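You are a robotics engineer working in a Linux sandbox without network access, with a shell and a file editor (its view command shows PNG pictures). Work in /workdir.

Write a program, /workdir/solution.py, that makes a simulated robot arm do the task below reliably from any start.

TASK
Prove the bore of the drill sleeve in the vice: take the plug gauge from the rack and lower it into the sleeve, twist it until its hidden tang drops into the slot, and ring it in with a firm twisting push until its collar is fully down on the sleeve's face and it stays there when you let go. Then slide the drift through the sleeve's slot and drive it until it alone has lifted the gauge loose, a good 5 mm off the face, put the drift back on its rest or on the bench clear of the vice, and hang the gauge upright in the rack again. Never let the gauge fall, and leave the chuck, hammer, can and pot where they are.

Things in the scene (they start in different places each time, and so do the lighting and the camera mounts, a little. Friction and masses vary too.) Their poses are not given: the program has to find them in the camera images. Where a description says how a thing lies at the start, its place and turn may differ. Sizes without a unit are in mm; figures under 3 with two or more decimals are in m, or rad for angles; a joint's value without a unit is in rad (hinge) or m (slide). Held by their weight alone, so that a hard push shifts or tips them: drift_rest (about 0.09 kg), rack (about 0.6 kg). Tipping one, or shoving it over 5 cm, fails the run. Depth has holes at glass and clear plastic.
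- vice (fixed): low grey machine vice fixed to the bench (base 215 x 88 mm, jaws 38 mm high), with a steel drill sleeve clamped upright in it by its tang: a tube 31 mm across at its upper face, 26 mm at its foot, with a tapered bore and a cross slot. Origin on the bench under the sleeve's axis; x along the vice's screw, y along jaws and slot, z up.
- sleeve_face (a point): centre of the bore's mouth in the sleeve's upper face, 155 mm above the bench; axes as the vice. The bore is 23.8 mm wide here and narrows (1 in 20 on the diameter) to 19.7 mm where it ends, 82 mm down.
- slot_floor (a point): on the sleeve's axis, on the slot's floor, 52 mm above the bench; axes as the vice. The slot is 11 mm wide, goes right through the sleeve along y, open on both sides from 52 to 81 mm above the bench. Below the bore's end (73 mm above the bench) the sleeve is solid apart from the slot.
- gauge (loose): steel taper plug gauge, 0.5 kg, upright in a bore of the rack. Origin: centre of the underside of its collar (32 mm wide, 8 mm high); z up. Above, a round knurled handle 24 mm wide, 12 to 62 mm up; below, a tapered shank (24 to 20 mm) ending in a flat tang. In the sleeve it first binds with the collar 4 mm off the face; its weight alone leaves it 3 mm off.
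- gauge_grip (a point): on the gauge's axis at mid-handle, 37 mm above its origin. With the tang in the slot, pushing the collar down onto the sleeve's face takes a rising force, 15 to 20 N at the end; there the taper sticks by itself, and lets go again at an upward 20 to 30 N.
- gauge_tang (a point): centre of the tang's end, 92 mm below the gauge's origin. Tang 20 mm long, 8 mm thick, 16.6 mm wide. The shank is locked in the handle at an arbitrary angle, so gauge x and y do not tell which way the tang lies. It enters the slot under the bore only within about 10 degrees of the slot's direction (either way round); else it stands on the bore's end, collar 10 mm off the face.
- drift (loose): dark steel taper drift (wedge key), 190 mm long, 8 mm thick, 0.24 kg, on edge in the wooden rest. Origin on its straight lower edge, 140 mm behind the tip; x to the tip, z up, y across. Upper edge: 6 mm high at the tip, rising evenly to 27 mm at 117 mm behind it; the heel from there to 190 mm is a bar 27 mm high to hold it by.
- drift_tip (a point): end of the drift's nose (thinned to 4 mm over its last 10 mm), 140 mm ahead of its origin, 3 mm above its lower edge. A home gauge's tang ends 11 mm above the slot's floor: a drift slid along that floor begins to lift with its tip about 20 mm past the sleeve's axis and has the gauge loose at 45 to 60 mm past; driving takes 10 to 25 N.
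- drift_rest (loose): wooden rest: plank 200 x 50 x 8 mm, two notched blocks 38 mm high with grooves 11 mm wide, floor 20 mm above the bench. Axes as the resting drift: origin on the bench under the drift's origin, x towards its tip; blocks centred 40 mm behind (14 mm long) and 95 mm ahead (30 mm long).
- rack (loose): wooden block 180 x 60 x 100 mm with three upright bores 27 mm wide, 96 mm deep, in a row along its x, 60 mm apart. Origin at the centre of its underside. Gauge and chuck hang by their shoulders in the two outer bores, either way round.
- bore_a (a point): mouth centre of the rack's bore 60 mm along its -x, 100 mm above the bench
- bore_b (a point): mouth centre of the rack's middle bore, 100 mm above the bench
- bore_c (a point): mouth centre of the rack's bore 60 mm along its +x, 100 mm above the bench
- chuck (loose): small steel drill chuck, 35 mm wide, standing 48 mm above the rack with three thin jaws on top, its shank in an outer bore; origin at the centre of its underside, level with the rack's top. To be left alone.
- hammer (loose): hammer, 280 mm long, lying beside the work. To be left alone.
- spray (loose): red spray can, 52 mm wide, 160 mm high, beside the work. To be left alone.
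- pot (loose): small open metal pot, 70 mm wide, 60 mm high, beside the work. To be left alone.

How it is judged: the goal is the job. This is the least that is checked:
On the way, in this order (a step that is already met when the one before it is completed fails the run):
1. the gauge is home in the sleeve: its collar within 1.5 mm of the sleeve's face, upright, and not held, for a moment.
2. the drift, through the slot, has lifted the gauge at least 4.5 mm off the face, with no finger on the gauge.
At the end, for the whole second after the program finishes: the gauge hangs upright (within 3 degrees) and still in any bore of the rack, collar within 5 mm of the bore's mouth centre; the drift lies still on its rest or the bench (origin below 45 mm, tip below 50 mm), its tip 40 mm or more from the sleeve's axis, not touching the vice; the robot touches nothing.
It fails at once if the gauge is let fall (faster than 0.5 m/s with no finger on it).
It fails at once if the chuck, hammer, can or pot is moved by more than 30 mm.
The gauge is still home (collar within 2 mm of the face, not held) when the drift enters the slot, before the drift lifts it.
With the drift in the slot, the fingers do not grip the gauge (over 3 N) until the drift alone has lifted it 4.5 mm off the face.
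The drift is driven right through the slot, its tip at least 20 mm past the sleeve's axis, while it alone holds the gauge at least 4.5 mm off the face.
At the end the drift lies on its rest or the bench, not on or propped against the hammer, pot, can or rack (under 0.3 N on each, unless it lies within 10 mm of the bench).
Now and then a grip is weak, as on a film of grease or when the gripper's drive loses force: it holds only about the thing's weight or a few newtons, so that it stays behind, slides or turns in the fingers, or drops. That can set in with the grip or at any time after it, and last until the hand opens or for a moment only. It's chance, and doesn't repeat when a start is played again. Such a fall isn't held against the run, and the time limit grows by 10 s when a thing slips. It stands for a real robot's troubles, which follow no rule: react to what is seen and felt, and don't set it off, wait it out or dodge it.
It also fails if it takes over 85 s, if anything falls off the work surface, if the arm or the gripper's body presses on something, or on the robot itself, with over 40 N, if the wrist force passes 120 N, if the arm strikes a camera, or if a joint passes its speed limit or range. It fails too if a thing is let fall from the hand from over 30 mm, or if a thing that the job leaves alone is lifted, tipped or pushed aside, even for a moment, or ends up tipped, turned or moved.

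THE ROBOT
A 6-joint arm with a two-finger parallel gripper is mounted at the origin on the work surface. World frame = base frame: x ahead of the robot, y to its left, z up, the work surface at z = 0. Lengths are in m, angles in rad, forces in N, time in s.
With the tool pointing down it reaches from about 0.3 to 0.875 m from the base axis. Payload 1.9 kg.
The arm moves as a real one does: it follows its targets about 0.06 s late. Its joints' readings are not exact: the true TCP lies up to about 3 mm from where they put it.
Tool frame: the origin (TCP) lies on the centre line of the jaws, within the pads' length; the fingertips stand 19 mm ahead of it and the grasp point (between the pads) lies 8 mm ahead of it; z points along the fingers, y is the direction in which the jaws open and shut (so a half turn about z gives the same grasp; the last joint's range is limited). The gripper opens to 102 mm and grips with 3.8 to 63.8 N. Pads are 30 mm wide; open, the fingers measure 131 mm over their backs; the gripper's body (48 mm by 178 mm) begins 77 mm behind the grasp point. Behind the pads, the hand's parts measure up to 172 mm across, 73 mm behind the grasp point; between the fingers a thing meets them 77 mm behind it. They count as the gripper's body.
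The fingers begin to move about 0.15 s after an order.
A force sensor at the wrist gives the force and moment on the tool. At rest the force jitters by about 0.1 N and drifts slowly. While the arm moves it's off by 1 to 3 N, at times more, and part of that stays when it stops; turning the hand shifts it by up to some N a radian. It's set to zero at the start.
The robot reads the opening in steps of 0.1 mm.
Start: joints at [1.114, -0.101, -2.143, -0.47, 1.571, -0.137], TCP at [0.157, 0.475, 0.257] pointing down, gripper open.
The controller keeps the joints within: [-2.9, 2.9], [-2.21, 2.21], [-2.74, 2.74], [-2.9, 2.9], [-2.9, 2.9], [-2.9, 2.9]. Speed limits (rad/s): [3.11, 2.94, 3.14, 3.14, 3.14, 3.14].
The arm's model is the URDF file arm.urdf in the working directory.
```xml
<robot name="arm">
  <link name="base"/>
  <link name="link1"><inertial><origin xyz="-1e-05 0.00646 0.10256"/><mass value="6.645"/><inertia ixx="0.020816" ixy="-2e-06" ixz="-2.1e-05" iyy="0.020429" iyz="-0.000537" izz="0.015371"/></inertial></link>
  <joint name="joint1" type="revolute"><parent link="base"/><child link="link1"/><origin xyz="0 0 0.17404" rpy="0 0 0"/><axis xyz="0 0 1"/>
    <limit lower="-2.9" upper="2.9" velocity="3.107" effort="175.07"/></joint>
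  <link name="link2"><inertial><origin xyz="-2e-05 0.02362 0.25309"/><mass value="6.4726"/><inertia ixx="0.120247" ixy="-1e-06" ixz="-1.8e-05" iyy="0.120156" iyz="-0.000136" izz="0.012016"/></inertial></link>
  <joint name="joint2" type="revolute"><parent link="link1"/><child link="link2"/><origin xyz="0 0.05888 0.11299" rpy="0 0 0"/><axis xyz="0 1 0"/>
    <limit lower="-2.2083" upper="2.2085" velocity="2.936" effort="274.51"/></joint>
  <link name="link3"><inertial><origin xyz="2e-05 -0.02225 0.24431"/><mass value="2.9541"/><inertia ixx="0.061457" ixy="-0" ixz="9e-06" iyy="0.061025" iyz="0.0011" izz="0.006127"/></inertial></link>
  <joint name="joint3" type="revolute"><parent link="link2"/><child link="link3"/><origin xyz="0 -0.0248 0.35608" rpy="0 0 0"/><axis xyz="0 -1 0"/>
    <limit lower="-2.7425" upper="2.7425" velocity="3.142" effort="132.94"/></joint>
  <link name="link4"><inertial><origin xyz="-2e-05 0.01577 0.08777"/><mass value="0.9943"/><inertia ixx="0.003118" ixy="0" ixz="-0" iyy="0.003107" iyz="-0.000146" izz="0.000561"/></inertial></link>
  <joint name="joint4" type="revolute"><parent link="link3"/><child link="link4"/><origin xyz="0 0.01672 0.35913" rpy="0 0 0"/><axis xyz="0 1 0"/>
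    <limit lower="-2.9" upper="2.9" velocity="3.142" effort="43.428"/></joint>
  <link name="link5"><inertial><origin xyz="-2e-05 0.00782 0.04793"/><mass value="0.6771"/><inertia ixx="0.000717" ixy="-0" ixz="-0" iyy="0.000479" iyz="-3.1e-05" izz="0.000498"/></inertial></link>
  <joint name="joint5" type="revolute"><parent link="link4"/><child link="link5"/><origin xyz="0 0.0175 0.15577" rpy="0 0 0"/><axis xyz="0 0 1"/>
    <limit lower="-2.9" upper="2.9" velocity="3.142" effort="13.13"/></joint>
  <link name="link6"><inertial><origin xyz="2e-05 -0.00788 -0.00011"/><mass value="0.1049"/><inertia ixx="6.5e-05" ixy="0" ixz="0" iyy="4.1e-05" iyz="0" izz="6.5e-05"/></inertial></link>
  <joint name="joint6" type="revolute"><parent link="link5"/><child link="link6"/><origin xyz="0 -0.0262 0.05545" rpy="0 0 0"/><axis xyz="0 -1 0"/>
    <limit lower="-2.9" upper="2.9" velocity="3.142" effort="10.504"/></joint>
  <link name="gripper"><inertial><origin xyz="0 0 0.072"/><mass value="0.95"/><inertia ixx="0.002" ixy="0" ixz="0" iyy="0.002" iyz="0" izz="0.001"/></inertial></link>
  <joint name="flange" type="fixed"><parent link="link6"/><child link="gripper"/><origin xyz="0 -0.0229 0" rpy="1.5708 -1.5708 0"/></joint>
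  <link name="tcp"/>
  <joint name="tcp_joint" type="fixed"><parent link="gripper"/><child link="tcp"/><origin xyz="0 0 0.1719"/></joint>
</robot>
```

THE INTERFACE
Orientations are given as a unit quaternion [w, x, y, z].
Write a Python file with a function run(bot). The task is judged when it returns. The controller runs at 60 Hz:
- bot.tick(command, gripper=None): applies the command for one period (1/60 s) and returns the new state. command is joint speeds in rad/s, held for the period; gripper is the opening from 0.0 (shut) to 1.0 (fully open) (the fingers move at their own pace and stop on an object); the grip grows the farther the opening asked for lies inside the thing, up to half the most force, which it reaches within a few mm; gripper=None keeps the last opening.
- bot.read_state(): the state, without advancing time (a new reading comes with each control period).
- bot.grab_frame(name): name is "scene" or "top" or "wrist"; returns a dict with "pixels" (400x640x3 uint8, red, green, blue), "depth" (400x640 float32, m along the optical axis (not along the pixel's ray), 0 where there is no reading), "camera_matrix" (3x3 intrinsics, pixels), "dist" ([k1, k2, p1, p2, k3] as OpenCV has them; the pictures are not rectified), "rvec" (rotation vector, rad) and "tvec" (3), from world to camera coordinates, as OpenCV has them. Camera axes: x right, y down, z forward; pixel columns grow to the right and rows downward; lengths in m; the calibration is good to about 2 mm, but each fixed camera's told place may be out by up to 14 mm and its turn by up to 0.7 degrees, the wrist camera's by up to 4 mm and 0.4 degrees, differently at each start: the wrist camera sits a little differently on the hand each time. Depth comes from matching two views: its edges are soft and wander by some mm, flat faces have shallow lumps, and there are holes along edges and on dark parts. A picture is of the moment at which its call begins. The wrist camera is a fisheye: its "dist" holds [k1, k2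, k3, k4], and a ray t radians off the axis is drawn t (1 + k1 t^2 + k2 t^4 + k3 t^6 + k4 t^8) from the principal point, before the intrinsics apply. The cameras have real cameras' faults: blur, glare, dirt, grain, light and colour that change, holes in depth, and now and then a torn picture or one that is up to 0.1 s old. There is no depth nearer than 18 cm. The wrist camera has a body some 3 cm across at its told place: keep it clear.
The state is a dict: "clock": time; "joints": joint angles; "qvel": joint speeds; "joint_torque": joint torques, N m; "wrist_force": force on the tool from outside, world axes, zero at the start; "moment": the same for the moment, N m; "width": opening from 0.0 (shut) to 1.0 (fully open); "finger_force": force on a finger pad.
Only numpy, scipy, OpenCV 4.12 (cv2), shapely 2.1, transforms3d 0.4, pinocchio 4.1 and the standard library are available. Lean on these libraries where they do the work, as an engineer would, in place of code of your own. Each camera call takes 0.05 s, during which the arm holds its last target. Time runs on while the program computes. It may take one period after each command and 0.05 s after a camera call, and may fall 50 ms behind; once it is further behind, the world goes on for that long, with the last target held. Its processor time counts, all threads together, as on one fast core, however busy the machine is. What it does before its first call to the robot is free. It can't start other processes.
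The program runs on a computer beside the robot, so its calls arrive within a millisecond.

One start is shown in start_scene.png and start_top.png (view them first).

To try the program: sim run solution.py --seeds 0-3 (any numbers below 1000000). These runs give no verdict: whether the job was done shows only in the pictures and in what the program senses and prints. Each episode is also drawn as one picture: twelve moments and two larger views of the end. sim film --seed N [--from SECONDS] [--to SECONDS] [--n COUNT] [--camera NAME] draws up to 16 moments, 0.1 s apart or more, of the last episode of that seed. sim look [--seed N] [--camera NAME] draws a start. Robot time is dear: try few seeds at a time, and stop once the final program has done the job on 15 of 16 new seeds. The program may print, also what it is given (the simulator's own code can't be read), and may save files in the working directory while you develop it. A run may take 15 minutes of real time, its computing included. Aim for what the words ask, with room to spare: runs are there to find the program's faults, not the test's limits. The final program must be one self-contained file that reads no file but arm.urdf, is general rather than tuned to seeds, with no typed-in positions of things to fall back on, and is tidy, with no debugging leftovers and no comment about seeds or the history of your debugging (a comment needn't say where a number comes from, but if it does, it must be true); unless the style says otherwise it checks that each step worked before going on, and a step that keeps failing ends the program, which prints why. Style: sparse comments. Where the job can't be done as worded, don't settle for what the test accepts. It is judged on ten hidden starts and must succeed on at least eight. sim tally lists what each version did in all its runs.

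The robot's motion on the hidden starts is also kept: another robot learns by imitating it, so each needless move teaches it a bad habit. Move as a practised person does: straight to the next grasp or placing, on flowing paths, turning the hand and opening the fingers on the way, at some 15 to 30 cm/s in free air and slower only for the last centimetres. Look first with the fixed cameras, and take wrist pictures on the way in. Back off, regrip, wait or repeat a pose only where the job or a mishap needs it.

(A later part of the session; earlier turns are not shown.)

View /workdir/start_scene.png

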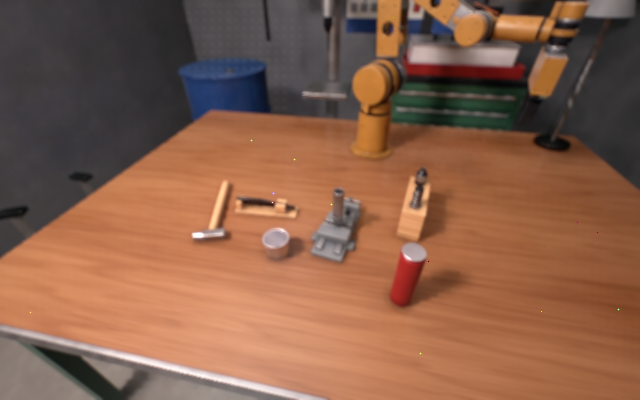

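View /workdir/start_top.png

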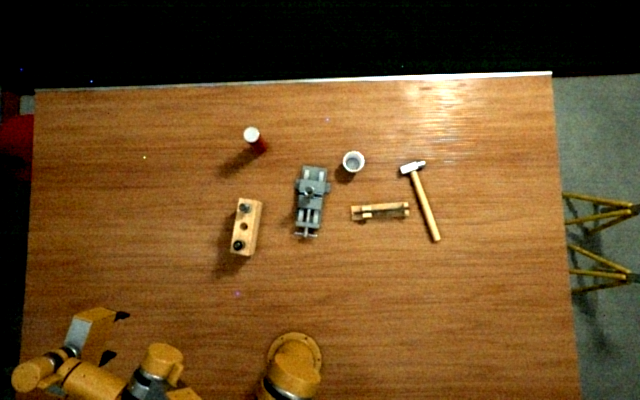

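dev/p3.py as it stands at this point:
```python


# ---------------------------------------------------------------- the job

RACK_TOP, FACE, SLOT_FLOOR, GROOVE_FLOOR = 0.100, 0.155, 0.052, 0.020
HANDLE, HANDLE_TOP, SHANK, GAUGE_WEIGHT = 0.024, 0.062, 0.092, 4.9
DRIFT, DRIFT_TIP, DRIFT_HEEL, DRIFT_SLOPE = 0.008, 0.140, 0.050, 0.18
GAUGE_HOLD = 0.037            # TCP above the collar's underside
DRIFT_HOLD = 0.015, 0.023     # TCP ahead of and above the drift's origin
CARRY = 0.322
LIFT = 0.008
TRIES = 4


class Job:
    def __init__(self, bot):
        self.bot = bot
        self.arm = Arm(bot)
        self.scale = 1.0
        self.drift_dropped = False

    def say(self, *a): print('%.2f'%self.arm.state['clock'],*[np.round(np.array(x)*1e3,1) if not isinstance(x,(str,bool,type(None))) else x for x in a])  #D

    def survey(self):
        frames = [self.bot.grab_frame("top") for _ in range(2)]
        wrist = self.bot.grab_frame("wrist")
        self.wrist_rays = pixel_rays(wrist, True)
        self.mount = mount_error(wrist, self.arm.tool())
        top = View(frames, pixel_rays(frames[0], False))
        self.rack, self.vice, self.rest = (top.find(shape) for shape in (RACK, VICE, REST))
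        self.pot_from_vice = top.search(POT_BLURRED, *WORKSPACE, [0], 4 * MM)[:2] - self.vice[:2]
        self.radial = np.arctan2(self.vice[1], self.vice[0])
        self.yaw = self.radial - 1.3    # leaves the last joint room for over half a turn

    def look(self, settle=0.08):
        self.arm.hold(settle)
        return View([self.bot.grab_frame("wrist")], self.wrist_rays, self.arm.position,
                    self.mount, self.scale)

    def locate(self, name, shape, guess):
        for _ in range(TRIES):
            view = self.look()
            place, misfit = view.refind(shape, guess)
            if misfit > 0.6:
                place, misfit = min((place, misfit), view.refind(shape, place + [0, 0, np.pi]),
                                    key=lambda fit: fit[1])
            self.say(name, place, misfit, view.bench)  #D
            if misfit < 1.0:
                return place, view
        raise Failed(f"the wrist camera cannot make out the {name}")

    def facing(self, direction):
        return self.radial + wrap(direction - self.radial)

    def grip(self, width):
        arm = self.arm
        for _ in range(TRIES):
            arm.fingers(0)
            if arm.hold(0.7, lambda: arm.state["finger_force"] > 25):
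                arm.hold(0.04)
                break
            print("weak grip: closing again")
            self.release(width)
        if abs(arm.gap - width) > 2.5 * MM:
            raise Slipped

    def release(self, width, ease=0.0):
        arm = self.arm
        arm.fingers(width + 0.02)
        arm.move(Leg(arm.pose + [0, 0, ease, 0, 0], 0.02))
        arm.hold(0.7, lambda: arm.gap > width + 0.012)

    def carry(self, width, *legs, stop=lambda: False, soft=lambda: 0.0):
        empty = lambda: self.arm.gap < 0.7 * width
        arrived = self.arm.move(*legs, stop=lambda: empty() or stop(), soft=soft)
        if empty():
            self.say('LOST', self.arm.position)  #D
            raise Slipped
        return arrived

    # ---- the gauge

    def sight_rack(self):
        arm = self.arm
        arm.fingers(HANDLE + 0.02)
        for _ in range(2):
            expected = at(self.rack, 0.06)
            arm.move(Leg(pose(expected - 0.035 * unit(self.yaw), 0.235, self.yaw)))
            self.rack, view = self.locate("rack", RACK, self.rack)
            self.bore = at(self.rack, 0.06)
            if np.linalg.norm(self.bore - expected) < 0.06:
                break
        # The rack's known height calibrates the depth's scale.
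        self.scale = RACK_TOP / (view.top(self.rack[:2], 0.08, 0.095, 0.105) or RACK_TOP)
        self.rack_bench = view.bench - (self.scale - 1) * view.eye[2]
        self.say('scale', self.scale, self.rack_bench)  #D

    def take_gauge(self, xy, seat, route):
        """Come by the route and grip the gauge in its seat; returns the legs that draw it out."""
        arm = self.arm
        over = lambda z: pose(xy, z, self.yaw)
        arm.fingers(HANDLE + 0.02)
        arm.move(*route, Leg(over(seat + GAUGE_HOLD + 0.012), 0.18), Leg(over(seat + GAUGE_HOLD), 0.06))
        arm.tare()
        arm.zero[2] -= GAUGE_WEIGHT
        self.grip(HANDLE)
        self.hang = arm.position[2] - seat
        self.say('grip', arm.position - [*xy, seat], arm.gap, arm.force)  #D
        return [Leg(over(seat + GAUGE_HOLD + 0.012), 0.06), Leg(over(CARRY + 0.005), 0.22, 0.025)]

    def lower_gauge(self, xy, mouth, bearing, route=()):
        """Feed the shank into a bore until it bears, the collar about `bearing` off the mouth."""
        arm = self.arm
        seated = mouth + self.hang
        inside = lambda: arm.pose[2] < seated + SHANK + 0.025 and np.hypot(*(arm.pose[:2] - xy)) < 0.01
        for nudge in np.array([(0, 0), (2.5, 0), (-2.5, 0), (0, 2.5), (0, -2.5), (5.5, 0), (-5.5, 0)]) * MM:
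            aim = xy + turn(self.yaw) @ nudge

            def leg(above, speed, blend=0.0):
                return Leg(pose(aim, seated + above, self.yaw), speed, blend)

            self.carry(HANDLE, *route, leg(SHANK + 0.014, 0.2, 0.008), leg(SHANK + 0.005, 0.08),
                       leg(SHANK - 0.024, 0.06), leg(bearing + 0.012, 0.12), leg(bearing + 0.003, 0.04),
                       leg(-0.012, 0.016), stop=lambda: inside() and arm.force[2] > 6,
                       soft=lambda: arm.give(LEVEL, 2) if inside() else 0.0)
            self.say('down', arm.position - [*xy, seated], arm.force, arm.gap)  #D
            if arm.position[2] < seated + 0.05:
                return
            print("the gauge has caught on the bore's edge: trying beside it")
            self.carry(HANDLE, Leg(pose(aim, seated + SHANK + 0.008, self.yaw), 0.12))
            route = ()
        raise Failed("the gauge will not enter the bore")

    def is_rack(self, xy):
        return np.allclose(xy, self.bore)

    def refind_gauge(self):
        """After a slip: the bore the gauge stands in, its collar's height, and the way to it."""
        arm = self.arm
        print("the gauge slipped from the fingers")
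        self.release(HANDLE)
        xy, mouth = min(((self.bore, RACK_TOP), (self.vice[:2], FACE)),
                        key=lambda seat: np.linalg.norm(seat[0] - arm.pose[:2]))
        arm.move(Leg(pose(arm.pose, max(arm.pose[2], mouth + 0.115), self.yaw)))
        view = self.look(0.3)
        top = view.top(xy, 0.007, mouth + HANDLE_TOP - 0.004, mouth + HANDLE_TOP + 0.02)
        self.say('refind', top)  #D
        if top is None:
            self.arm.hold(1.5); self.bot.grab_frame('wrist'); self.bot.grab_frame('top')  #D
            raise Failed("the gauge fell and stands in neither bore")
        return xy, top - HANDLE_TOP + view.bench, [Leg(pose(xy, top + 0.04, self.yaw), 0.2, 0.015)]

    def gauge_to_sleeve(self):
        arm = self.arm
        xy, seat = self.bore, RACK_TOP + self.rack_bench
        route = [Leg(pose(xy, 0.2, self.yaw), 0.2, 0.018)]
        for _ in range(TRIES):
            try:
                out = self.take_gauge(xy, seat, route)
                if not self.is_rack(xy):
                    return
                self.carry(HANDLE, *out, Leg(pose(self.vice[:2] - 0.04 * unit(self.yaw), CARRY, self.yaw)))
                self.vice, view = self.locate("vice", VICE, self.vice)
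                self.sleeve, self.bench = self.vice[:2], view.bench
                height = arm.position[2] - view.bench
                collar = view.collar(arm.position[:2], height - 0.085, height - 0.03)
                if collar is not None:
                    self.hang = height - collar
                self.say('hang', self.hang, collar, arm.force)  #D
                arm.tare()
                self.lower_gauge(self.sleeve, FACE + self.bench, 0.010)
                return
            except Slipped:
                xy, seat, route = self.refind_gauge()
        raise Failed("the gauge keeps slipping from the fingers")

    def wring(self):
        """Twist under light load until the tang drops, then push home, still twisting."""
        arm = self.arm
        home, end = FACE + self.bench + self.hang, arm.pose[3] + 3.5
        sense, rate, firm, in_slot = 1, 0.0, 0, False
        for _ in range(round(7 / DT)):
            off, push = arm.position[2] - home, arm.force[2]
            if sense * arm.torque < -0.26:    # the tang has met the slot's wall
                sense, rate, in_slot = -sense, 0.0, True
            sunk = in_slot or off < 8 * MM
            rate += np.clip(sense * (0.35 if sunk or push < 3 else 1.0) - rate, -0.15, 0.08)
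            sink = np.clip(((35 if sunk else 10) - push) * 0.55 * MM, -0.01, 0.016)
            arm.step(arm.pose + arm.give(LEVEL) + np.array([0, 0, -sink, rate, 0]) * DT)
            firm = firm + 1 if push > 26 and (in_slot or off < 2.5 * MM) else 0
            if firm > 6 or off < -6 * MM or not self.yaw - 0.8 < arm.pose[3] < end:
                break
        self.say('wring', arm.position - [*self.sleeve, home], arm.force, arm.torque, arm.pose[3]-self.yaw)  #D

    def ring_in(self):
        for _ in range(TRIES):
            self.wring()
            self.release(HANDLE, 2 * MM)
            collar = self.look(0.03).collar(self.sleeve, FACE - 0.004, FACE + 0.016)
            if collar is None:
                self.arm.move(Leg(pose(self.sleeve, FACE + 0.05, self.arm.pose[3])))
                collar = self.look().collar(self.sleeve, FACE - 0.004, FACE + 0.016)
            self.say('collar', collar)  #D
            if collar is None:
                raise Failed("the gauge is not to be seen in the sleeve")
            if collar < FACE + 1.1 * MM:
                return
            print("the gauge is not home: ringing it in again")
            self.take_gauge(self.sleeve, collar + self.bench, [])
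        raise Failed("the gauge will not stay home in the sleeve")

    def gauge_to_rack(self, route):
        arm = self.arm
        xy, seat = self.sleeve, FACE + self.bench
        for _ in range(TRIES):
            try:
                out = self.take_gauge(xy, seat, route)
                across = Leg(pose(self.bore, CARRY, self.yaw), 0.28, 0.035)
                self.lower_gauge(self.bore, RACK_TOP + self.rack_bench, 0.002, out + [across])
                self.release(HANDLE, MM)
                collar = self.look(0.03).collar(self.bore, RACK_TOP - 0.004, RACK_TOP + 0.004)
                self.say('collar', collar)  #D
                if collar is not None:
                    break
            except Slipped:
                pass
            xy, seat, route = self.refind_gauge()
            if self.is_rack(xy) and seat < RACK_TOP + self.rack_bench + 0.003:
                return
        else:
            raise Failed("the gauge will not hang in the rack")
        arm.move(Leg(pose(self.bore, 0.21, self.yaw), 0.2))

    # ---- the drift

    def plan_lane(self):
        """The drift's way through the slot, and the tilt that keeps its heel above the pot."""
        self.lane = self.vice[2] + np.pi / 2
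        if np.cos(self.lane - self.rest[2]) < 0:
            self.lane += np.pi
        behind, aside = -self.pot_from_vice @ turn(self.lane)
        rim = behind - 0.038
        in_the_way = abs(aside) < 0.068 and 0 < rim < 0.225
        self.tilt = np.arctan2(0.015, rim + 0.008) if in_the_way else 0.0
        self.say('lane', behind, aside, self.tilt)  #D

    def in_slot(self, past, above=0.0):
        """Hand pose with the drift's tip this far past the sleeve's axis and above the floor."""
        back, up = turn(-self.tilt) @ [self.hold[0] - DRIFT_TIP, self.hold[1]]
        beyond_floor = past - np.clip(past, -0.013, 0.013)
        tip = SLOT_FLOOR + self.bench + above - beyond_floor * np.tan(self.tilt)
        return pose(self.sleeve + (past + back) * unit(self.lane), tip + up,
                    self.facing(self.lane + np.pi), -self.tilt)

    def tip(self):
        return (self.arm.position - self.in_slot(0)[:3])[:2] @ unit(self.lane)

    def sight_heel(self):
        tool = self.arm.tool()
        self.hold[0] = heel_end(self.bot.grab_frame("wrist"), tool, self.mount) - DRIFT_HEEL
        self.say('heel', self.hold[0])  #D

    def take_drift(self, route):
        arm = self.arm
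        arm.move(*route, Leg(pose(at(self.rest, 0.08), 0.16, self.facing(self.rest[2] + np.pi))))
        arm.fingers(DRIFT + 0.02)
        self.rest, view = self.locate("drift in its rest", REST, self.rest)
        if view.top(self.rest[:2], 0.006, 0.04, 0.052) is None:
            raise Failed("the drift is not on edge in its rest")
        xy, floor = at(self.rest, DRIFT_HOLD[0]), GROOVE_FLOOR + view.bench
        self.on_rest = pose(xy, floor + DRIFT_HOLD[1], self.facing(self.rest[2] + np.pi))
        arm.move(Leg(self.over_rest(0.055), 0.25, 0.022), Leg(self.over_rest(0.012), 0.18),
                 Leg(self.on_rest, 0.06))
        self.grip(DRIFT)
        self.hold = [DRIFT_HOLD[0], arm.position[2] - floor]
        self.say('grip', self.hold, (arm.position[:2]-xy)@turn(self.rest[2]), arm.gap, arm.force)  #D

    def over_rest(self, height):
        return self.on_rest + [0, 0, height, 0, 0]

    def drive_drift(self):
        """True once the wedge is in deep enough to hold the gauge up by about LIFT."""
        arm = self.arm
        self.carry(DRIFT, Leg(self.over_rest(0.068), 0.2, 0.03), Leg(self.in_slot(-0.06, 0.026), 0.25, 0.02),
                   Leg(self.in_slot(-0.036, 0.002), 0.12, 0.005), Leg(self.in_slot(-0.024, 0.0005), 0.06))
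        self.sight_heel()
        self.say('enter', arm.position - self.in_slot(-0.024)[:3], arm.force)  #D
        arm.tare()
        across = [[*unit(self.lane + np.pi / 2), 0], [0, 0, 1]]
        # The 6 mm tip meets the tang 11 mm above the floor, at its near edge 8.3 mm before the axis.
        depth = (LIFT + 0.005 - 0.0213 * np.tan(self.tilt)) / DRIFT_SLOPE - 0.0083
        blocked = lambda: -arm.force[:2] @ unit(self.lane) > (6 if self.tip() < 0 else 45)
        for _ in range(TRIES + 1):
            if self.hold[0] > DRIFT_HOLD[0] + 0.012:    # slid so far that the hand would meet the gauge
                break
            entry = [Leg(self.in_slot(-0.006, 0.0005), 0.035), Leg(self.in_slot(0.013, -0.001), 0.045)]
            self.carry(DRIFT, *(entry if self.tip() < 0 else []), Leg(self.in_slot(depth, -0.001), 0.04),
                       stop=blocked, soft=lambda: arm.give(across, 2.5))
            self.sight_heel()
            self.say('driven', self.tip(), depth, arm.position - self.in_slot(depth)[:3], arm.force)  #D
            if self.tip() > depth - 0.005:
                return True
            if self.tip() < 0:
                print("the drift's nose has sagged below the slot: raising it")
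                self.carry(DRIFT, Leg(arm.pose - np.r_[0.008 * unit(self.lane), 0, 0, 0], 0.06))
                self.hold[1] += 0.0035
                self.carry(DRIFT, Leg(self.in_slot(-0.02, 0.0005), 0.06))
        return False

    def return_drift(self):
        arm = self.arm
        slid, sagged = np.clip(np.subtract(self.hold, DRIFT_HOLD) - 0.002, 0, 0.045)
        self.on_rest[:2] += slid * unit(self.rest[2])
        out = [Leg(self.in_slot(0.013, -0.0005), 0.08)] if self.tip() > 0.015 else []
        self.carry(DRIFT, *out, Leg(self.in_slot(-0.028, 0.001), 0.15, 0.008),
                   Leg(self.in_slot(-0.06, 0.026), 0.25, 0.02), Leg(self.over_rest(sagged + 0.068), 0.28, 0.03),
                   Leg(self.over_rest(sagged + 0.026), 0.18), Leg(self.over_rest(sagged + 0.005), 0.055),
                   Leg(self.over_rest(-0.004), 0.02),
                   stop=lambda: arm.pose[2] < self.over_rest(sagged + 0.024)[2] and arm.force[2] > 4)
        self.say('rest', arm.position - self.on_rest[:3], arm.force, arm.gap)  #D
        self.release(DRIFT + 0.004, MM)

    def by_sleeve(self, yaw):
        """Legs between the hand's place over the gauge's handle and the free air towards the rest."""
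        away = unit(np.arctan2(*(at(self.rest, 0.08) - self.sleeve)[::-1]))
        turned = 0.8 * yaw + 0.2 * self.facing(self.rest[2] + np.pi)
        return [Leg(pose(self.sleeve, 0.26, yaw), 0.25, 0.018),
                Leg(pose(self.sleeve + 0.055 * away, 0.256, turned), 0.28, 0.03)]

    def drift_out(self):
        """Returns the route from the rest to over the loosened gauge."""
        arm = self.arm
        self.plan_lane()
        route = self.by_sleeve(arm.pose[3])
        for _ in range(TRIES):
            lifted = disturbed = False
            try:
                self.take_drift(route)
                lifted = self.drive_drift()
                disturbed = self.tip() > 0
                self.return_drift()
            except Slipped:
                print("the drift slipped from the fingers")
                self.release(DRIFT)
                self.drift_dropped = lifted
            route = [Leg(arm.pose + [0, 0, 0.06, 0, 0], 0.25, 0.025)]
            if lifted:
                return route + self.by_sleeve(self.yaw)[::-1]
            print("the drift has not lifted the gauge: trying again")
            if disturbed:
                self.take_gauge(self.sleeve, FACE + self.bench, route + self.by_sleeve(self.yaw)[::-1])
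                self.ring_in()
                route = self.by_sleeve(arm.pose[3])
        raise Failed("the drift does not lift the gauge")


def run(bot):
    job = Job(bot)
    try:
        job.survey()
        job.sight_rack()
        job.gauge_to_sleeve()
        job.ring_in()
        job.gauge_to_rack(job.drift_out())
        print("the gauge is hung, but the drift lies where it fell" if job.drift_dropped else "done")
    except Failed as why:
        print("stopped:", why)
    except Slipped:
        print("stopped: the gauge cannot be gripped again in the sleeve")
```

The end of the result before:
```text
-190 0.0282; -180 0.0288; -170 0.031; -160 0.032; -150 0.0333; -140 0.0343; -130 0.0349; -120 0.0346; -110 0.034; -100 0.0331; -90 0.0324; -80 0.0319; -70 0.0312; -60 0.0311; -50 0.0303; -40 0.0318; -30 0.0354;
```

```bash
cd /workdir; python3 - <<'E'
def rep(s,a,b):
    assert s.count(a)==1,a
    return s.replace(a,b)
s=open('dev/p3.py').read()
a=s.index("        blocked = lambda"); b=s.index("            entry = [")
s=s[:a]+'''        checkpoint = depth - 0.03
        slid = lambda: self.hold[0] > DRIFT_HOLD[0] + 0.007

        def hindered():
            nonlocal checkpoint
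            if self.tip() > checkpoint:
                checkpoint = np.inf
                self.sight_heel()
            return slid() or -arm.force[:2] @ unit(self.lane) > (6 if self.tip() < 0 else 45)

        for _ in range(TRIES + 1):
            if slid():
                break
'''+s[b:]
s=rep(s,"stop=blocked","stop=hindered")
a=s.index("        self.carry(DRIFT, *out"); b=s.index("    def by_sleeve")
s=s[:a]+'''        route = [*out, Leg(self.in_slot(-0.028, 0.001), 0.15, 0.008), Leg(self.in_slot(-0.06, 0.026), 0.25, 0.02),
                 Leg(self.over_rest(sagged + 0.068), 0.28, 0.03)]
        high = lambda: arm.position[2] - self.on_rest[2] - sagged
        # A drift that has turned in the fingers touches early and is pressed level.
        bears = lambda: high() < 0.024 and arm.force[2] > (4 if high() < 0.004 else 9)
        for nudge in (0, 0.002, -0.004):
            self.on_rest[:2] += nudge * unit(self.rest[2] + np.pi / 2)
            self.carry(DRIFT, *route, Leg(self.over_rest(sagged + 0.026), 0.18),
                       Leg(self.over_rest(sagged + 0.005), 0.055), Leg(self.over_rest(-0.004), 0.02), stop=bears)
            self.say('rest', arm.position - self.on_rest[:3], arm.force, arm.gap)  #D
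            if high() < 0.015:
                self.release(DRIFT + 0.004, MM)
                return
            self.carry(DRIFT, Leg(self.over_rest(sagged + 0.03), 0.1))
            route = []
        raise Failed("the drift will not go back into its groove")

'''+s[b:]
open('dev/p3.py','w').write(s)
E
cat dev/p1.py dev/p2.py dev/p3.py | grep -v '#D$' | cat -s > /tmp/s.py; cat dev/p1.py dev/p2.py dev/p3.py | grep -v '#D$' | python3 -c "
import sys,re
s=sys.stdin.read()
s=re.sub(r'\n\n\n(    def )',r'\n\n\1',s); s=re.sub(r'\n{4,}','\n\n\n',s)
open('solution.py','w').write(s)"; cat solution.py; awk 'length>115' solution.py
t(){ (cat dev/p1.py dev/p2.py dev/p3.py; echo "FAULTS=$2"; echo "$3"; cat dev/inj.py dev/log.py) > dev/x$1.py; sim run dev/x$1.py --seeds $1 > out$1.txt; grep -v -E "printed|scale|enter|rack|drawn" out$1.txt; }
t 30 "{('take_drift',1):(2.7,7.92,99)}"
```

```text
"""Ring a taper plug gauge into a drill sleeve, drift it out again and put both tools back."""
from collections import namedtuple

import cv2
import numpy as np
import pinocchio as pin
from scipy import ndimage

MM = 1e-3
DT = 1 / 60


class Failed(Exception):
    """A step that cannot be done."""


class Slipped(Exception):
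    """The thing is no longer in the fingers."""


def unit(angle):
    return np.array([np.cos(angle), np.sin(angle)])


def wrap(angle):
    return (angle + np.pi) % (2 * np.pi) - np.pi


def turn(angle):
    c, s = unit(angle)
    return np.array([[c, -s], [s, c]])


def at(place, x, y=0.0):
    """World xy of a point given in the frame of place = (x, y, yaw)."""
    return place[:2] + turn(place[2]) @ [x, y]


# ---------------------------------------------------------------- shapes

# In mm; the gauge is at the rack's +x end. Boxes: x0, x1, y0, y1, top. Posts: x, radius, top. Bores: x, radius, floor.
Shape = namedtuple("Shape", "boxes posts bores", defaults=((), (), ()))

RACK = Shape([(-90, 90, -30, 30, 100)],
             [(60, 16, 108), (60, 12, 162), (-60, 17.5, 134), (-60, 9, 146)],
             [(0, 13.5, 4)])
VICE = Shape([(-113, 102, -44, 44, 12), (19, 52, -62, 62, 10), (-96, 88, 17, 32, 19.5),
              (-96, 88, -32, -17, 19.5), (5, 51, -44, 44, 38), (-49, -5, -40, 40, 38),
              (-112, -96, -40, 40, 38), (-142, -49, -6.5, 6.5, 32)],
             [(0, 13.5, 100), (0, 14.5, 130), (0, 15.5, 155)], [(0, 11.9, 60)])
REST = Shape([(-55, 145, -25, 25, 8), (-47, -33, -19, 19, 38), (80, 110, 5.5, 19, 38),
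              (80, 110, -19, -5.5, 38), (-50, 30, -4, 4, 47)]
             + [(x, x + 22, -4, 4, 26 + 0.18 * (129 - x)) for x in range(30, 140, 22)])
POT_BLURRED = Shape(posts=[(0, 39, 40)], bores=[(0, 24, 6)])


def outline(shape):
    """Bounding box x0, x1, y0, y1, top, in m."""
    b = np.array([*shape.boxes, *[(x - r, x + r, -r, r, top) for x, r, top in shape.posts]]) * MM
    return b[:, 0].min(), b[:, 1].max(), b[:, 2].min(), b[:, 3].max(), b[:, 4].max()


def cast(shape, x, y, sx, sy):
    """Height at which each ray (x + sx z, y + sy z), coming down, meets the shape or the bench."""
    sx, sy = (np.where(abs(s) < 1e-4, np.float32(1e-4), s) for s in (sx, sy))
    z = np.zeros_like(x)

    def chord(cx, r):
        a, b = sx * sx + sy * sy, (x - cx * MM) * sx + y * sy
        root = a * (r * MM) ** 2 - ((x - cx * MM) * sy - y * sx) ** 2
        half = np.where(root > 0, np.sqrt(abs(root)), -1)
        return (-b - half) / a, (-b + half) / a

    def add(low, high, top):
        high = np.minimum(high, top * MM)
        np.maximum(z, high, out=z, where=high > low)

    for x0, x1, y0, y1, top in shape.boxes:
        a, b, c, d = (x0 * MM - x) / sx, (x1 * MM - x) / sx, (y0 * MM - y) / sy, (y1 * MM - y) / sy
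        add(np.maximum(np.minimum(a, b), np.minimum(c, d)),
            np.minimum(np.maximum(a, b), np.maximum(c, d)), top)
    for cx, r, top in shape.posts:
        add(*chord(cx, r), top)
    for cx, r, floor in shape.bores:
        low, high = chord(cx, r)
        z = np.where((low < z) & (z < high), np.maximum(low, floor * MM), z)
    return z


# ---------------------------------------------------------------- seeing

FINGERTIP_CORNERS = np.array([(14.0, -51.1, 19.0), (14.0, 53.5, 19.0)])    # as they appear, mm
COLLAR_LEDGE = 7.7 * MM
WORKSPACE = np.array([0.3, -0.5]), (0.52, 1.0)    # corner and size of the area searched


def pixel_rays(frame, fisheye):
    """Each pixel's ray at unit depth; NaN where a fisheye looks too far sideways."""
    rows, cols = frame["depth"].shape
    grid = (np.mgrid[:rows // 4, :cols // 4][::-1].reshape(2, -1).T * 4 + 1.5)[:, None]
    undistort = cv2.fisheye.undistortPoints if fisheye else cv2.undistortPoints
    xy = undistort(grid, frame["camera_matrix"], frame["dist"]).reshape(rows // 4, cols // 4, 2)
    xy = cv2.resize(xy.astype(np.float32), (cols, rows))
    xy[np.hypot(xy[..., 0], xy[..., 1]) > 1.5] = np.nan
    return np.dstack([xy, np.ones((rows, cols), np.float32)])


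def project(frame, tool, points, shift=(0, 0, 0)):
    """Wrist camera pixels of points given in the tool frame, in mm."""
    world = np.asarray(points) * MM @ tool.rotation.T + tool.translation
    return cv2.fisheye.projectPoints(world[None], frame["rvec"], frame["tvec"] + shift,
                                     frame["camera_matrix"], frame["dist"])[0][0]


def mount_error(frame, tool):
    """How far, in camera axes, the wide-open fingertips appear from their told place."""
    slope = np.gradient(ndimage.gaussian_filter(frame["pixels"][..., 0].astype(float), 0.7))
    shifts = np.mgrid[-10:10.1:0.25, -10:10.1:0.25].reshape(2, -1).T
    rows, seen = [], []
    for corner in FINGERTIP_CORNERS:
        side = np.sign(corner[1])
        inner = corner - np.linspace(4, 23, 12)[:, None] * [1, 0, 0]
        front = corner + np.linspace(1.7, 5.2, 4)[:, None] * [0, side, 0]
        score = 0
        for edge, gradient in ((inner, -side * slope[1]), (front, -slope[0])):
            uv = (project(frame, tool, edge) + shifts[:, None]).T
            score = score + ndimage.map_coordinates(gradient, uv[::-1], order=1).mean(0)
        seen.extend(shifts[score.argmax()])
        moved = np.array([project(frame, tool, [corner], axis * MM)[0] for axis in np.eye(3)])
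        rows.extend((moved - project(frame, tool, [corner])).T)
    prior = np.diag([0.1, 0.1, 0.15])
    return np.linalg.lstsq(np.vstack([rows, prior]), np.r_[seen, 0, 0, 0], rcond=None)[0] * MM


def heel_end(frame, tool, shift):
    """How far the held drift's dark heel sticks out along the tool's x."""
    xs = np.arange(52, 118, 0.25)
    red = ndimage.gaussian_filter(frame["pixels"][..., 0].astype(float), 0.8)
    bar = np.mean([ndimage.map_coordinates(
        red, project(frame, tool, [(x, y, -3) for x in xs], shift).T[::-1], order=1) for y in (-2, 0, 2)], 0)
    rise = ndimage.gaussian_filter1d(bar, 3, order=1)
    first = np.argmax(rise > min(1.5, 0.4 * rise.max()))
    return xs[first + rise[first:first + 12].argmax()] * MM


class View:
    """A depth picture levelled on the bench about a pivot; heights are from the bench."""

    def __init__(self, frames, rays, pivot=None, shift=0.0, scale=1.0):
        depth = np.array([f["depth"] for f in frames]) * np.float32(scale)
        with np.errstate(invalid="ignore"):
            depth = depth.sum(0) / (depth > 0).sum(0).astype(np.float32)
        rotation = cv2.Rodrigues(frames[0]["rvec"])[0].T
        eye = -rotation @ (frames[0]["tvec"] + shift)
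        pivot = eye if pivot is None else pivot
        p = (rays[::4, ::4] * depth[::4, ::4, None]).reshape(-1, 3) @ rotation.T + eye
        p = p[(abs(p[:, 2]) < 0.04) & (np.hypot(*(p - eye)[:, :2].T) < 0.5)]
        basis, residual = np.c_[p[:, :2] - pivot[:2], np.ones(len(p))], p[:, 2] - np.median(p[:, 2])
        for band in (15 * MM, 8 * MM, 4 * MM, 3 * MM):
            flat = abs(residual) < band
            plane = np.linalg.lstsq(basis[flat], p[flat, 2], rcond=None)[0]
            residual = p[:, 2] - basis @ plane
        level = pin.exp3(np.array([-plane[1], plane[0], 0.0]))
        self.bench = plane[2]
        self.eye = (pivot + level @ (eye - pivot) - [0, 0, self.bench]).astype(np.float32)
        direction = cv2.transform(rays, level @ rotation)
        self.points = self.eye + direction * depth[..., None]
        self.slope = direction[..., :2] / direction[..., 2:]
        self.foot = self.eye[:2] - self.slope * self.eye[2]
        self.height = self.points[..., 2]

    def plan(self, corner, size, cell):
        """Height map from above, and which of its cells were seen."""
        p = self.points[self.height < 0.175]
        ij = np.floor((p[:, :2] - corner) / cell).astype(int)
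        n = np.ceil(np.asarray(size) / cell).astype(int)
        keep = ((ij >= 0) & (ij < n)).all(1)
        heights = np.full(n[0] * n[1], -1, np.float32)
        np.maximum.at(heights, ij[keep] @ [n[1], 1], p[keep, 2])
        heights = heights.reshape(n)
        return np.maximum(heights, 0), heights > -1

    def search(self, shape, corner, size, yaws, cell):
        """Best coarse place of a shape whose origin lies in the given region."""
        x0, x1, y0, y1, _ = outline(shape)
        margin = 12 * MM
        n = int((np.hypot(max(-x0, x1), y1) + margin) / cell) + 1
        heights, seen = self.plan(corner - n * cell, np.asarray(size) + 2 * n * cell, cell)
        heights, seen = np.sqrt(heights + 0.004) - np.sqrt(0.004), seen.astype(np.float32)
        heights = (heights * seen).astype(np.float32)
        x, y = np.mgrid[-n:n + 1, -n:n + 1].astype(np.float32) * np.float32(cell)
        model = np.sqrt(cast(shape, x, y, 0 * x, 0 * x) + 0.004) - np.sqrt(0.004)
        model = cv2.GaussianBlur(model.astype(np.float32), (0, 0), 0.7)
        near = ((x > x0 - margin) & (x < x1 + margin) & (abs(y) < y1 + margin)).astype(np.float32)
        best = (np.inf, None)
        for yaw in yaws:
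            spin = cv2.getRotationMatrix2D((n, n), np.degrees(yaw), 1)
            t, w = (cv2.warpAffine(a, spin, a.shape) for a in (model, near))
            cost = (cv2.matchTemplate(heights * heights + (1 - seen) * 0.004, w, cv2.TM_CCORR)
                    - 2 * cv2.matchTemplate(heights, w * t, cv2.TM_CCORR)
                    + cv2.matchTemplate(seen, w * t * t, cv2.TM_CCORR)) / (w * t * t).sum()
            ij = np.unravel_index(cost.argmin(), cost.shape)
            if cost[ij] < best[0]:
                best = (cost[ij], np.r_[corner + (np.array(ij) + 0.5) * cell, wrap(yaw)])
        return best[1]

    def fit(self, shape, place, blurs=(2.5, 1.5)):
        """Refine a place by rendering the shape into the picture; returns it and the misfit."""
        x0, x1, y0, y1, top = outline(shape)
        back = turn(place[2]).astype(np.float32)
        near = np.zeros(self.height.shape, bool)
        foot, slope = (self.foot[::4, ::4] - place[:2]) @ back, self.slope[::4, ::4] @ back
        for z in np.linspace(0, top, 5):
            x, y = np.moveaxis(foot + slope * z, 2, 0)
            near[::4, ::4] |= (x > x0 - 0.012) & (x < x1 + 0.012) & (abs(y) < y1 + 0.012)
        near = cv2.dilate(near.astype(np.uint8), np.ones((5, 5)))
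        u, v, w, h = cv2.boundingRect(near)
        if w * h == 0:
            return place, np.inf
        box = np.s_[v:v + h, u:u + w]
        foot, slope = np.nan_to_num(self.foot[box]), np.nan_to_num(self.slope[box])
        valid = np.isfinite(self.height[box])
        valid &= ~ndimage.binary_dilation(self.height[box] > 0.175, iterations=3)
        measured = np.where(valid, self.height[box], 0)

        def smooth(image, sigma):
            weight = cv2.GaussianBlur(valid.astype(np.float32), (0, 0), sigma) + 1e-6
            return cv2.GaussianBlur(image * valid, (0, 0), sigma) / weight

        def render(p, sigma):
            back = turn(p[2]).T
            x, y = cv2.split(cv2.transform(foot, np.c_[back, -back @ p[:2]]))
            z = cast(shape, x, y, *cv2.split(cv2.transform(slope, back)))
            return smooth(cv2.GaussianBlur(z, (0, 0), 1.0), sigma)

        use = valid & (near[box] > 0)
        if use.sum() < 200:
            return place, np.inf
        steps = np.diag([1.5 * MM, 1.5 * MM, 0.025])
        for sigma in blurs:
            target, model = smooth(measured, sigma), render(place, sigma)
            jacobian = np.array([(render(place + s, sigma) - render(place - s, sigma))[use] / 2
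                                 for s in steps]).T
            noise = np.hypot(1.5 * MM, np.hypot(*np.gradient(model)))[use]
            for _ in range(2):
                error = (target - model)[use] / noise
                weight = 1 / noise / np.sqrt(1 + (error / sigma) ** 2)
                place = place + steps @ np.linalg.lstsq(jacobian * weight[:, None],
                                                        error * noise * weight, rcond=None)[0]
                model = render(place, sigma)
        solid = model[use] > 4 * MM
        if solid.sum() < 50:
            return place, np.inf
        return place, np.minimum(abs(target - model)[use] / noise, 5)[solid].mean()

    def find(self, shape):
        """Place of a shape anywhere in the workspace, tried both ways round."""
        place = self.search(shape, *WORKSPACE, np.radians(np.arange(0, 360, 12)), 6 * MM)
        other = self.search(shape, place[:2] - 0.12, (0.24, 0.24), place[2] + np.pi + [-0.2, 0, 0.2], 6 * MM)
        return min((self.fit(shape, p, (2, 1.2, 1.2)) for p in (place, other)), key=lambda fit: fit[1])[0]

    def refind(self, shape, guess):
        """Place of a shape that is known to some 25 mm, and the misfit."""
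        return self.fit(shape, self.search(shape, guess[:2] - 0.03, (0.06, 0.06), [guess[2]], 3 * MM))

    def collar(self, xy, low, high):
        """Height of the underside of the gauge's collar near xy, from its top ledge; or None."""
        p = self.points[(self.height > low + COLLAR_LEDGE) & (self.height < high + COLLAR_LEDGE)]
        z = p[abs(np.hypot(*(p[:, :2] - xy).T) - 14.5 * MM) < 2.5 * MM, 2]
        if len(z) < 30:
            return None
        ledge = z[(abs(z[:, None] - z) < MM).sum(1).argmax()]
        z = z[abs(z - ledge) < 1.5 * MM]
        return z.mean() - COLLAR_LEDGE if len(z) > 30 else None

    def top(self, xy, radius, low, high):
        """Height of a flat top around xy within the given range; or None."""
        p = self.points[(self.height > low) & (self.height < high)]
        z = p[np.hypot(*(p[:, :2] - xy).T) < radius, 2]
        return np.median(z) if len(z) > 12 else None


# ---------------------------------------------------------------- moving

# A pose is x, y, z, yaw, pitch of the TCP. A leg runs to a pose and rounds the corner there.
Leg = namedtuple("Leg", "pose speed blend", defaults=(0.28, 0.0))
METRIC = np.array([1, 1, 1, 0.14, 0.14])
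ACCELERATION = 0.9
LEVEL = np.eye(3)[:2]


def pose(xy, z, yaw, pitch=0.0):
    return np.array([xy[0], xy[1], z, yaw, pitch])


def trajectory(start, legs):
    """One pose per control period along the legs, from rest to rest."""
    corners = [start * METRIC] + [leg.pose * METRIC for leg in legs]
    path, limit = [corners[0]], [0.0]

    def extend(control, end, speed):
        begin = path[-1]
        length = np.linalg.norm(control - begin) + np.linalg.norm(end - control)
        if length > 1e-6:
            t = np.linspace(0, 1, int(length / MM) + 4)[1:, None]
            path.extend((1 - t) ** 2 * begin + 2 * t * (1 - t) * control + t * t * end)
            limit.extend([speed] * len(t))

    for i, leg in enumerate(legs):
        corner, after = corners[i + 1], corners[min(i + 2, len(legs))]
        before, ahead = np.linalg.norm(corner - path[-1]), np.linalg.norm(after - corner)
        cut = min(leg.blend, before, 0.6 * ahead)
        entry = corner + (path[-1] - corner) * cut / max(before, 1e-9)
        extend((path[-1] + entry) / 2, entry, leg.speed)
        extend(corner, corner + (after - corner) * cut / max(ahead, 1e-9), leg.speed)
< truncated lines 316-502 >
....scale = RACK_TOP / (view.top(self.rack[:2], 0.08, 0.095, 0.105) or RACK_TOP)
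        self.rack_bench = view.bench - (self.scale - 1) * view.eye[2]

    def take_gauge(self, xy, seat, route):
        """Come by the route and grip the gauge in its seat; returns the legs that draw it out."""
        arm = self.arm
        over = lambda z: pose(xy, z, self.yaw)
        arm.fingers(HANDLE + 0.02)
        arm.move(*route, Leg(over(seat + GAUGE_HOLD + 0.012), 0.18), Leg(over(seat + GAUGE_HOLD), 0.06))
        arm.tare()
        arm.zero[2] -= GAUGE_WEIGHT
        self.grip(HANDLE)
        self.hang = arm.position[2] - seat
        return [Leg(over(seat + GAUGE_HOLD + 0.012), 0.06), Leg(over(CARRY + 0.005), 0.22, 0.025)]

    def lower_gauge(self, xy, mouth, bearing, route=()):
        """Feed the shank into a bore until it bears, the collar about `bearing` off the mouth."""
        arm = self.arm
        seated = mouth + self.hang
        inside = lambda: arm.pose[2] < seated + SHANK + 0.025 and np.hypot(*(arm.pose[:2] - xy)) < 0.01
        for nudge in np.array([(0, 0), (2.5, 0), (-2.5, 0), (0, 2.5), (0, -2.5), (5.5, 0), (-5.5, 0)]) * MM:
            aim = xy + turn(self.yaw) @ nudge

            def leg(above, speed, blend=0.0):
                return Leg(pose(aim, seated + above, self.yaw), speed, blend)

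            self.carry(HANDLE, *route, leg(SHANK + 0.014, 0.2, 0.008), leg(SHANK + 0.005, 0.08),
                       leg(SHANK - 0.024, 0.06), leg(bearing + 0.012, 0.12), leg(bearing + 0.003, 0.04),
                       leg(-0.012, 0.016), stop=lambda: inside() and arm.force[2] > 6,
                       soft=lambda: arm.give(LEVEL, 2) if inside() else 0.0)
            if arm.position[2] < seated + 0.05:
                return
            print("the gauge has caught on the bore's edge: trying beside it")
            self.carry(HANDLE, Leg(pose(aim, seated + SHANK + 0.008, self.yaw), 0.12))
            route = ()
        raise Failed("the gauge will not enter the bore")

    def is_rack(self, xy):
        return np.allclose(xy, self.bore)

    def refind_gauge(self):
        """After a slip: the bore the gauge stands in, its collar's height, and the way to it."""
        arm = self.arm
        print("the gauge slipped from the fingers")
        self.release(HANDLE)
        xy, mouth = min(((self.bore, RACK_TOP), (self.vice[:2], FACE)),
                        key=lambda seat: np.linalg.norm(seat[0] - arm.pose[:2]))
        arm.move(Leg(pose(arm.pose, max(arm.pose[2], mouth + 0.115), self.yaw)))
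        view = self.look(0.3)
        top = view.top(xy, 0.007, mouth + HANDLE_TOP - 0.004, mouth + HANDLE_TOP + 0.02)
        if top is None:
            raise Failed("the gauge fell and stands in neither bore")
        return xy, top - HANDLE_TOP + view.bench, [Leg(pose(xy, top + 0.04, self.yaw), 0.2, 0.015)]

    def gauge_to_sleeve(self):
        arm = self.arm
        xy, seat = self.bore, RACK_TOP + self.rack_bench
        route = [Leg(pose(xy, 0.2, self.yaw), 0.2, 0.018)]
        for _ in range(TRIES):
            try:
                out = self.take_gauge(xy, seat, route)
                if not self.is_rack(xy):
                    return
                self.carry(HANDLE, *out, Leg(pose(self.vice[:2] - 0.04 * unit(self.yaw), CARRY, self.yaw)))
                self.vice, view = self.locate("vice", VICE, self.vice)
                self.sleeve, self.bench = self.vice[:2], view.bench
                height = arm.position[2] - view.bench
                collar = view.collar(arm.position[:2], height - 0.085, height - 0.03)
                if collar is not None:
                    self.hang = height - collar
                arm.tare()
                self.lower_gauge(self.sleeve, FACE + self.bench, 0.010)
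                return
            except Slipped:
                xy, seat, route = self.refind_gauge()
        raise Failed("the gauge keeps slipping from the fingers")

    def wring(self):
        """Twist under light load until the tang drops, then push home, still twisting."""
        arm = self.arm
        home, end = FACE + self.bench + self.hang, arm.pose[3] + 3.5
        sense, rate, firm, in_slot = 1, 0.0, 0, False
        for _ in range(round(7 / DT)):
            off, push = arm.position[2] - home, arm.force[2]
            if sense * arm.torque < -0.26:    # the tang has met the slot's wall
                sense, rate, in_slot = -sense, 0.0, True
            sunk = in_slot or off < 8 * MM
            rate += np.clip(sense * (0.35 if sunk or push < 3 else 1.0) - rate, -0.15, 0.08)
            sink = np.clip(((35 if sunk else 10) - push) * 0.55 * MM, -0.01, 0.016)
            arm.step(arm.pose + arm.give(LEVEL) + np.array([0, 0, -sink, rate, 0]) * DT)
            firm = firm + 1 if push > 26 and (in_slot or off < 2.5 * MM) else 0
            if firm > 6 or off < -6 * MM or not self.yaw - 0.8 < arm.pose[3] < end:
                break

    def ring_in(self):
        for _ in range(TRIES):
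            self.wring()
            self.release(HANDLE, 2 * MM)
            collar = self.look(0.03).collar(self.sleeve, FACE - 0.004, FACE + 0.016)
            if collar is None:
                self.arm.move(Leg(pose(self.sleeve, FACE + 0.05, self.arm.pose[3])))
                collar = self.look().collar(self.sleeve, FACE - 0.004, FACE + 0.016)
            if collar is None:
                raise Failed("the gauge is not to be seen in the sleeve")
            if collar < FACE + 1.1 * MM:
                return
            print("the gauge is not home: ringing it in again")
            self.take_gauge(self.sleeve, collar + self.bench, [])
        raise Failed("the gauge will not stay home in the sleeve")

    def gauge_to_rack(self, route):
        arm = self.arm
        xy, seat = self.sleeve, FACE + self.bench
        for _ in range(TRIES):
            try:
                out = self.take_gauge(xy, seat, route)
                across = Leg(pose(self.bore, CARRY, self.yaw), 0.28, 0.035)
                self.lower_gauge(self.bore, RACK_TOP + self.rack_bench, 0.002, out + [across])
                self.release(HANDLE, MM)
                collar = self.look(0.03).collar(self.bore, RACK_TOP - 0.004, RACK_TOP + 0.004)
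                if collar is not None:
                    break
            except Slipped:
                pass
            xy, seat, route = self.refind_gauge()
            if self.is_rack(xy) and seat < RACK_TOP + self.rack_bench + 0.003:
                return
        else:
            raise Failed("the gauge will not hang in the rack")
        arm.move(Leg(pose(self.bore, 0.21, self.yaw), 0.2))

    # ---- the drift

    def plan_lane(self):
        """The drift's way through the slot, and the tilt that keeps its heel above the pot."""
        self.lane = self.vice[2] + np.pi / 2
        if np.cos(self.lane - self.rest[2]) < 0:
            self.lane += np.pi
        behind, aside = -self.pot_from_vice @ turn(self.lane)
        rim = behind - 0.038
        in_the_way = abs(aside) < 0.068 and 0 < rim < 0.225
        self.tilt = np.arctan2(0.015, rim + 0.008) if in_the_way else 0.0

    def in_slot(self, past, above=0.0):
        """Hand pose with the drift's tip this far past the sleeve's axis and above the floor."""
        back, up = turn(-self.tilt) @ [self.hold[0] - DRIFT_TIP, self.hold[1]]
        beyond_floor = past - np.clip(past, -0.013, 0.013)
        tip = SLOT_FLOOR + self.bench + above - beyond_floor * np.tan(self.tilt)
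        return pose(self.sleeve + (past + back) * unit(self.lane), tip + up,
                    self.facing(self.lane + np.pi), -self.tilt)

    def tip(self):
        return (self.arm.position - self.in_slot(0)[:3])[:2] @ unit(self.lane)

    def sight_heel(self):
        tool = self.arm.tool()
        self.hold[0] = heel_end(self.bot.grab_frame("wrist"), tool, self.mount) - DRIFT_HEEL

    def take_drift(self, route):
        arm = self.arm
        arm.move(*route, Leg(pose(at(self.rest, 0.08), 0.16, self.facing(self.rest[2] + np.pi))))
        arm.fingers(DRIFT + 0.02)
        self.rest, view = self.locate("drift in its rest", REST, self.rest)
        if view.top(self.rest[:2], 0.006, 0.04, 0.052) is None:
            raise Failed("the drift is not on edge in its rest")
        xy, floor = at(self.rest, DRIFT_HOLD[0]), GROOVE_FLOOR + view.bench
        self.on_rest = pose(xy, floor + DRIFT_HOLD[1], self.facing(self.rest[2] + np.pi))
        arm.move(Leg(self.over_rest(0.055), 0.25, 0.022), Leg(self.over_rest(0.012), 0.18),
                 Leg(self.on_rest, 0.06))
        self.grip(DRIFT)
        self.hold = [DRIFT_HOLD[0], arm.position[2] - floor]

    def over_rest(self, height):
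        return self.on_rest + [0, 0, height, 0, 0]

    def drive_drift(self):
        """True once the wedge is in deep enough to hold the gauge up by about LIFT."""
        arm = self.arm
        self.carry(DRIFT, Leg(self.over_rest(0.068), 0.2, 0.03), Leg(self.in_slot(-0.06, 0.026), 0.25, 0.02),
                   Leg(self.in_slot(-0.036, 0.002), 0.12, 0.005), Leg(self.in_slot(-0.024, 0.0005), 0.06))
        self.sight_heel()
        arm.tare()
        across = [[*unit(self.lane + np.pi / 2), 0], [0, 0, 1]]
        # The 6 mm tip meets the tang 11 mm above the floor, at its near edge 8.3 mm before the axis.
        depth = (LIFT + 0.005 - 0.0213 * np.tan(self.tilt)) / DRIFT_SLOPE - 0.0083
        checkpoint = depth - 0.03
        slid = lambda: self.hold[0] > DRIFT_HOLD[0] + 0.007

        def hindered():
            nonlocal checkpoint
            if self.tip() > checkpoint:
                checkpoint = np.inf
                self.sight_heel()
            return slid() or -arm.force[:2] @ unit(self.lane) > (6 if self.tip() < 0 else 45)

        for _ in range(TRIES + 1):
            if slid():
                break
            entry = [Leg(self.in_slot(-0.006, 0.0005), 0.035), Leg(self.in_slot(0.013, -0.001), 0.045)]
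            self.carry(DRIFT, *(entry if self.tip() < 0 else []), Leg(self.in_slot(depth, -0.001), 0.04),
                       stop=hindered, soft=lambda: arm.give(across, 2.5))
            self.sight_heel()
            if self.tip() > depth - 0.005:
                return True
            if self.tip() < 0:
                print("the drift's nose has sagged below the slot: raising it")
                self.carry(DRIFT, Leg(arm.pose - np.r_[0.008 * unit(self.lane), 0, 0, 0], 0.06))
                self.hold[1] += 0.0035
                self.carry(DRIFT, Leg(self.in_slot(-0.02, 0.0005), 0.06))
        return False

    def return_drift(self):
        arm = self.arm
        slid, sagged = np.clip(np.subtract(self.hold, DRIFT_HOLD) - 0.002, 0, 0.045)
        self.on_rest[:2] += slid * unit(self.rest[2])
        out = [Leg(self.in_slot(0.013, -0.0005), 0.08)] if self.tip() > 0.015 else []
        route = [*out, Leg(self.in_slot(-0.028, 0.001), 0.15, 0.008), Leg(self.in_slot(-0.06, 0.026), 0.25, 0.02),
                 Leg(self.over_rest(sagged + 0.068), 0.28, 0.03)]
        high = lambda: arm.position[2] - self.on_rest[2] - sagged
        # A drift that has turned in the fingers touches early and is pressed level.
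        bears = lambda: high() < 0.024 and arm.force[2] > (4 if high() < 0.004 else 9)
        for nudge in (0, 0.002, -0.004):
            self.on_rest[:2] += nudge * unit(self.rest[2] + np.pi / 2)
            self.carry(DRIFT, *route, Leg(self.over_rest(sagged + 0.026), 0.18),
                       Leg(self.over_rest(sagged + 0.005), 0.055), Leg(self.over_rest(-0.004), 0.02), stop=bears)
            if high() < 0.015:
                self.release(DRIFT + 0.004, MM)
                return
            self.carry(DRIFT, Leg(self.over_rest(sagged + 0.03), 0.1))
            route = []
        raise Failed("the drift will not go back into its groove")

    def by_sleeve(self, yaw):
        """Legs between the hand's place over the gauge's handle and the free air towards the rest."""
        away = unit(np.arctan2(*(at(self.rest, 0.08) - self.sleeve)[::-1]))
        turned = 0.8 * yaw + 0.2 * self.facing(self.rest[2] + np.pi)
        return [Leg(pose(self.sleeve, 0.26, yaw), 0.25, 0.018),
                Leg(pose(self.sleeve + 0.055 * away, 0.256, turned), 0.28, 0.03)]

    def drift_out(self):
        """Returns the route from the rest to over the loosened gauge."""
        arm = self.arm
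        self.plan_lane()
        route = self.by_sleeve(arm.pose[3])
        for _ in range(TRIES):
            lifted = disturbed = False
            try:
                self.take_drift(route)
                lifted = self.drive_drift()
                disturbed = self.tip() > 0
                self.return_drift()
            except Slipped:
                print("the drift slipped from the fingers")
                self.release(DRIFT)
                self.drift_dropped = lifted
            route = [Leg(arm.pose + [0, 0, 0.06, 0, 0], 0.25, 0.025)]
            if lifted:
                return route + self.by_sleeve(self.yaw)[::-1]
            print("the drift has not lifted the gauge: trying again")
            if disturbed:
                self.take_gauge(self.sleeve, FACE + self.bench, route + self.by_sleeve(self.yaw)[::-1])
                self.ring_in()
                route = self.by_sleeve(arm.pose[3])
        raise Failed("the drift does not lift the gauge")


def run(bot):
    job = Job(bot)
    try:
        job.survey()
        job.sight_rack()
        job.gauge_to_sleeve()
        job.ring_in()
        job.gauge_to_rack(job.drift_out())
        print("the gauge is hung, but the drift lies where it fell" if job.drift_dropped else "done")
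    except Failed as why:
        print("stopped:", why)
    except Slipped:
        print("stopped: the gauge cannot be gripped again in the sleeve")
# In mm; the gauge is at the rack's +x end. Boxes: x0, x1, y0, y1, top. Posts: x, radius, top. Bores: x, radius, floor.
seed 30: ran (34.14 s, 0.17 s of it while the program computed)
  peaks (forces smoothed over 0.04 s; joint_speed as a share of its limit): {'wrist_N': 26.85, 'joint_speed': 0.5}
    4.01 grip [ 0.5  0.3 37.8] 23.3 [-379.9 -582.4 5307. ]
    6.47 vice [646.9  72.5  56.7] 445.0 0.2
    6.47 hang 37.6 284.6 [  92.    82.5 -312.8]
    8.51 down [0.9 0.1 9.5] [-5803.7  -259.1  7665.9] 23.3
    12.34 wring [ 0.5 -0.2 -0.2] [-11748.9  -1682.9  25261.1] -141.1 3029.8
    12.64 collar 154.7
    12.64 lane 254.2 43.4 66.8
    15.71 drift in its rest [ 510.9 -265.2 1262.4] 390.0 0.3
    17.11 grip [15. 24.] [-0.2 -0.7] 7.9 [  88.9 -435.1 4772.7]
    INJECT take_drift 1
    18.93 heel 14.5
    20.39 heel 20.8
    21.19 heel 3.2
    21.19 driven 67.8 56.0 [ 0.2 11.8 -0.5] [ -25.2  -31.5 2457.1]
    24.43 rest [ 0.4 -0.3 -3.4] [  67.8  -22.7 2482.2] 7.9
    27.51 grip [ 0.5  0.1 37.9] 23.3 [-513.8    5.6 5381.5]
    31.81 down [ 0.9  0.5 -2.7] [-720.  -250.2 6211.8] 23.3
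    32.08 collar 99.9
    done
    LOG data/r1799219627.397.pkl
1 run
```

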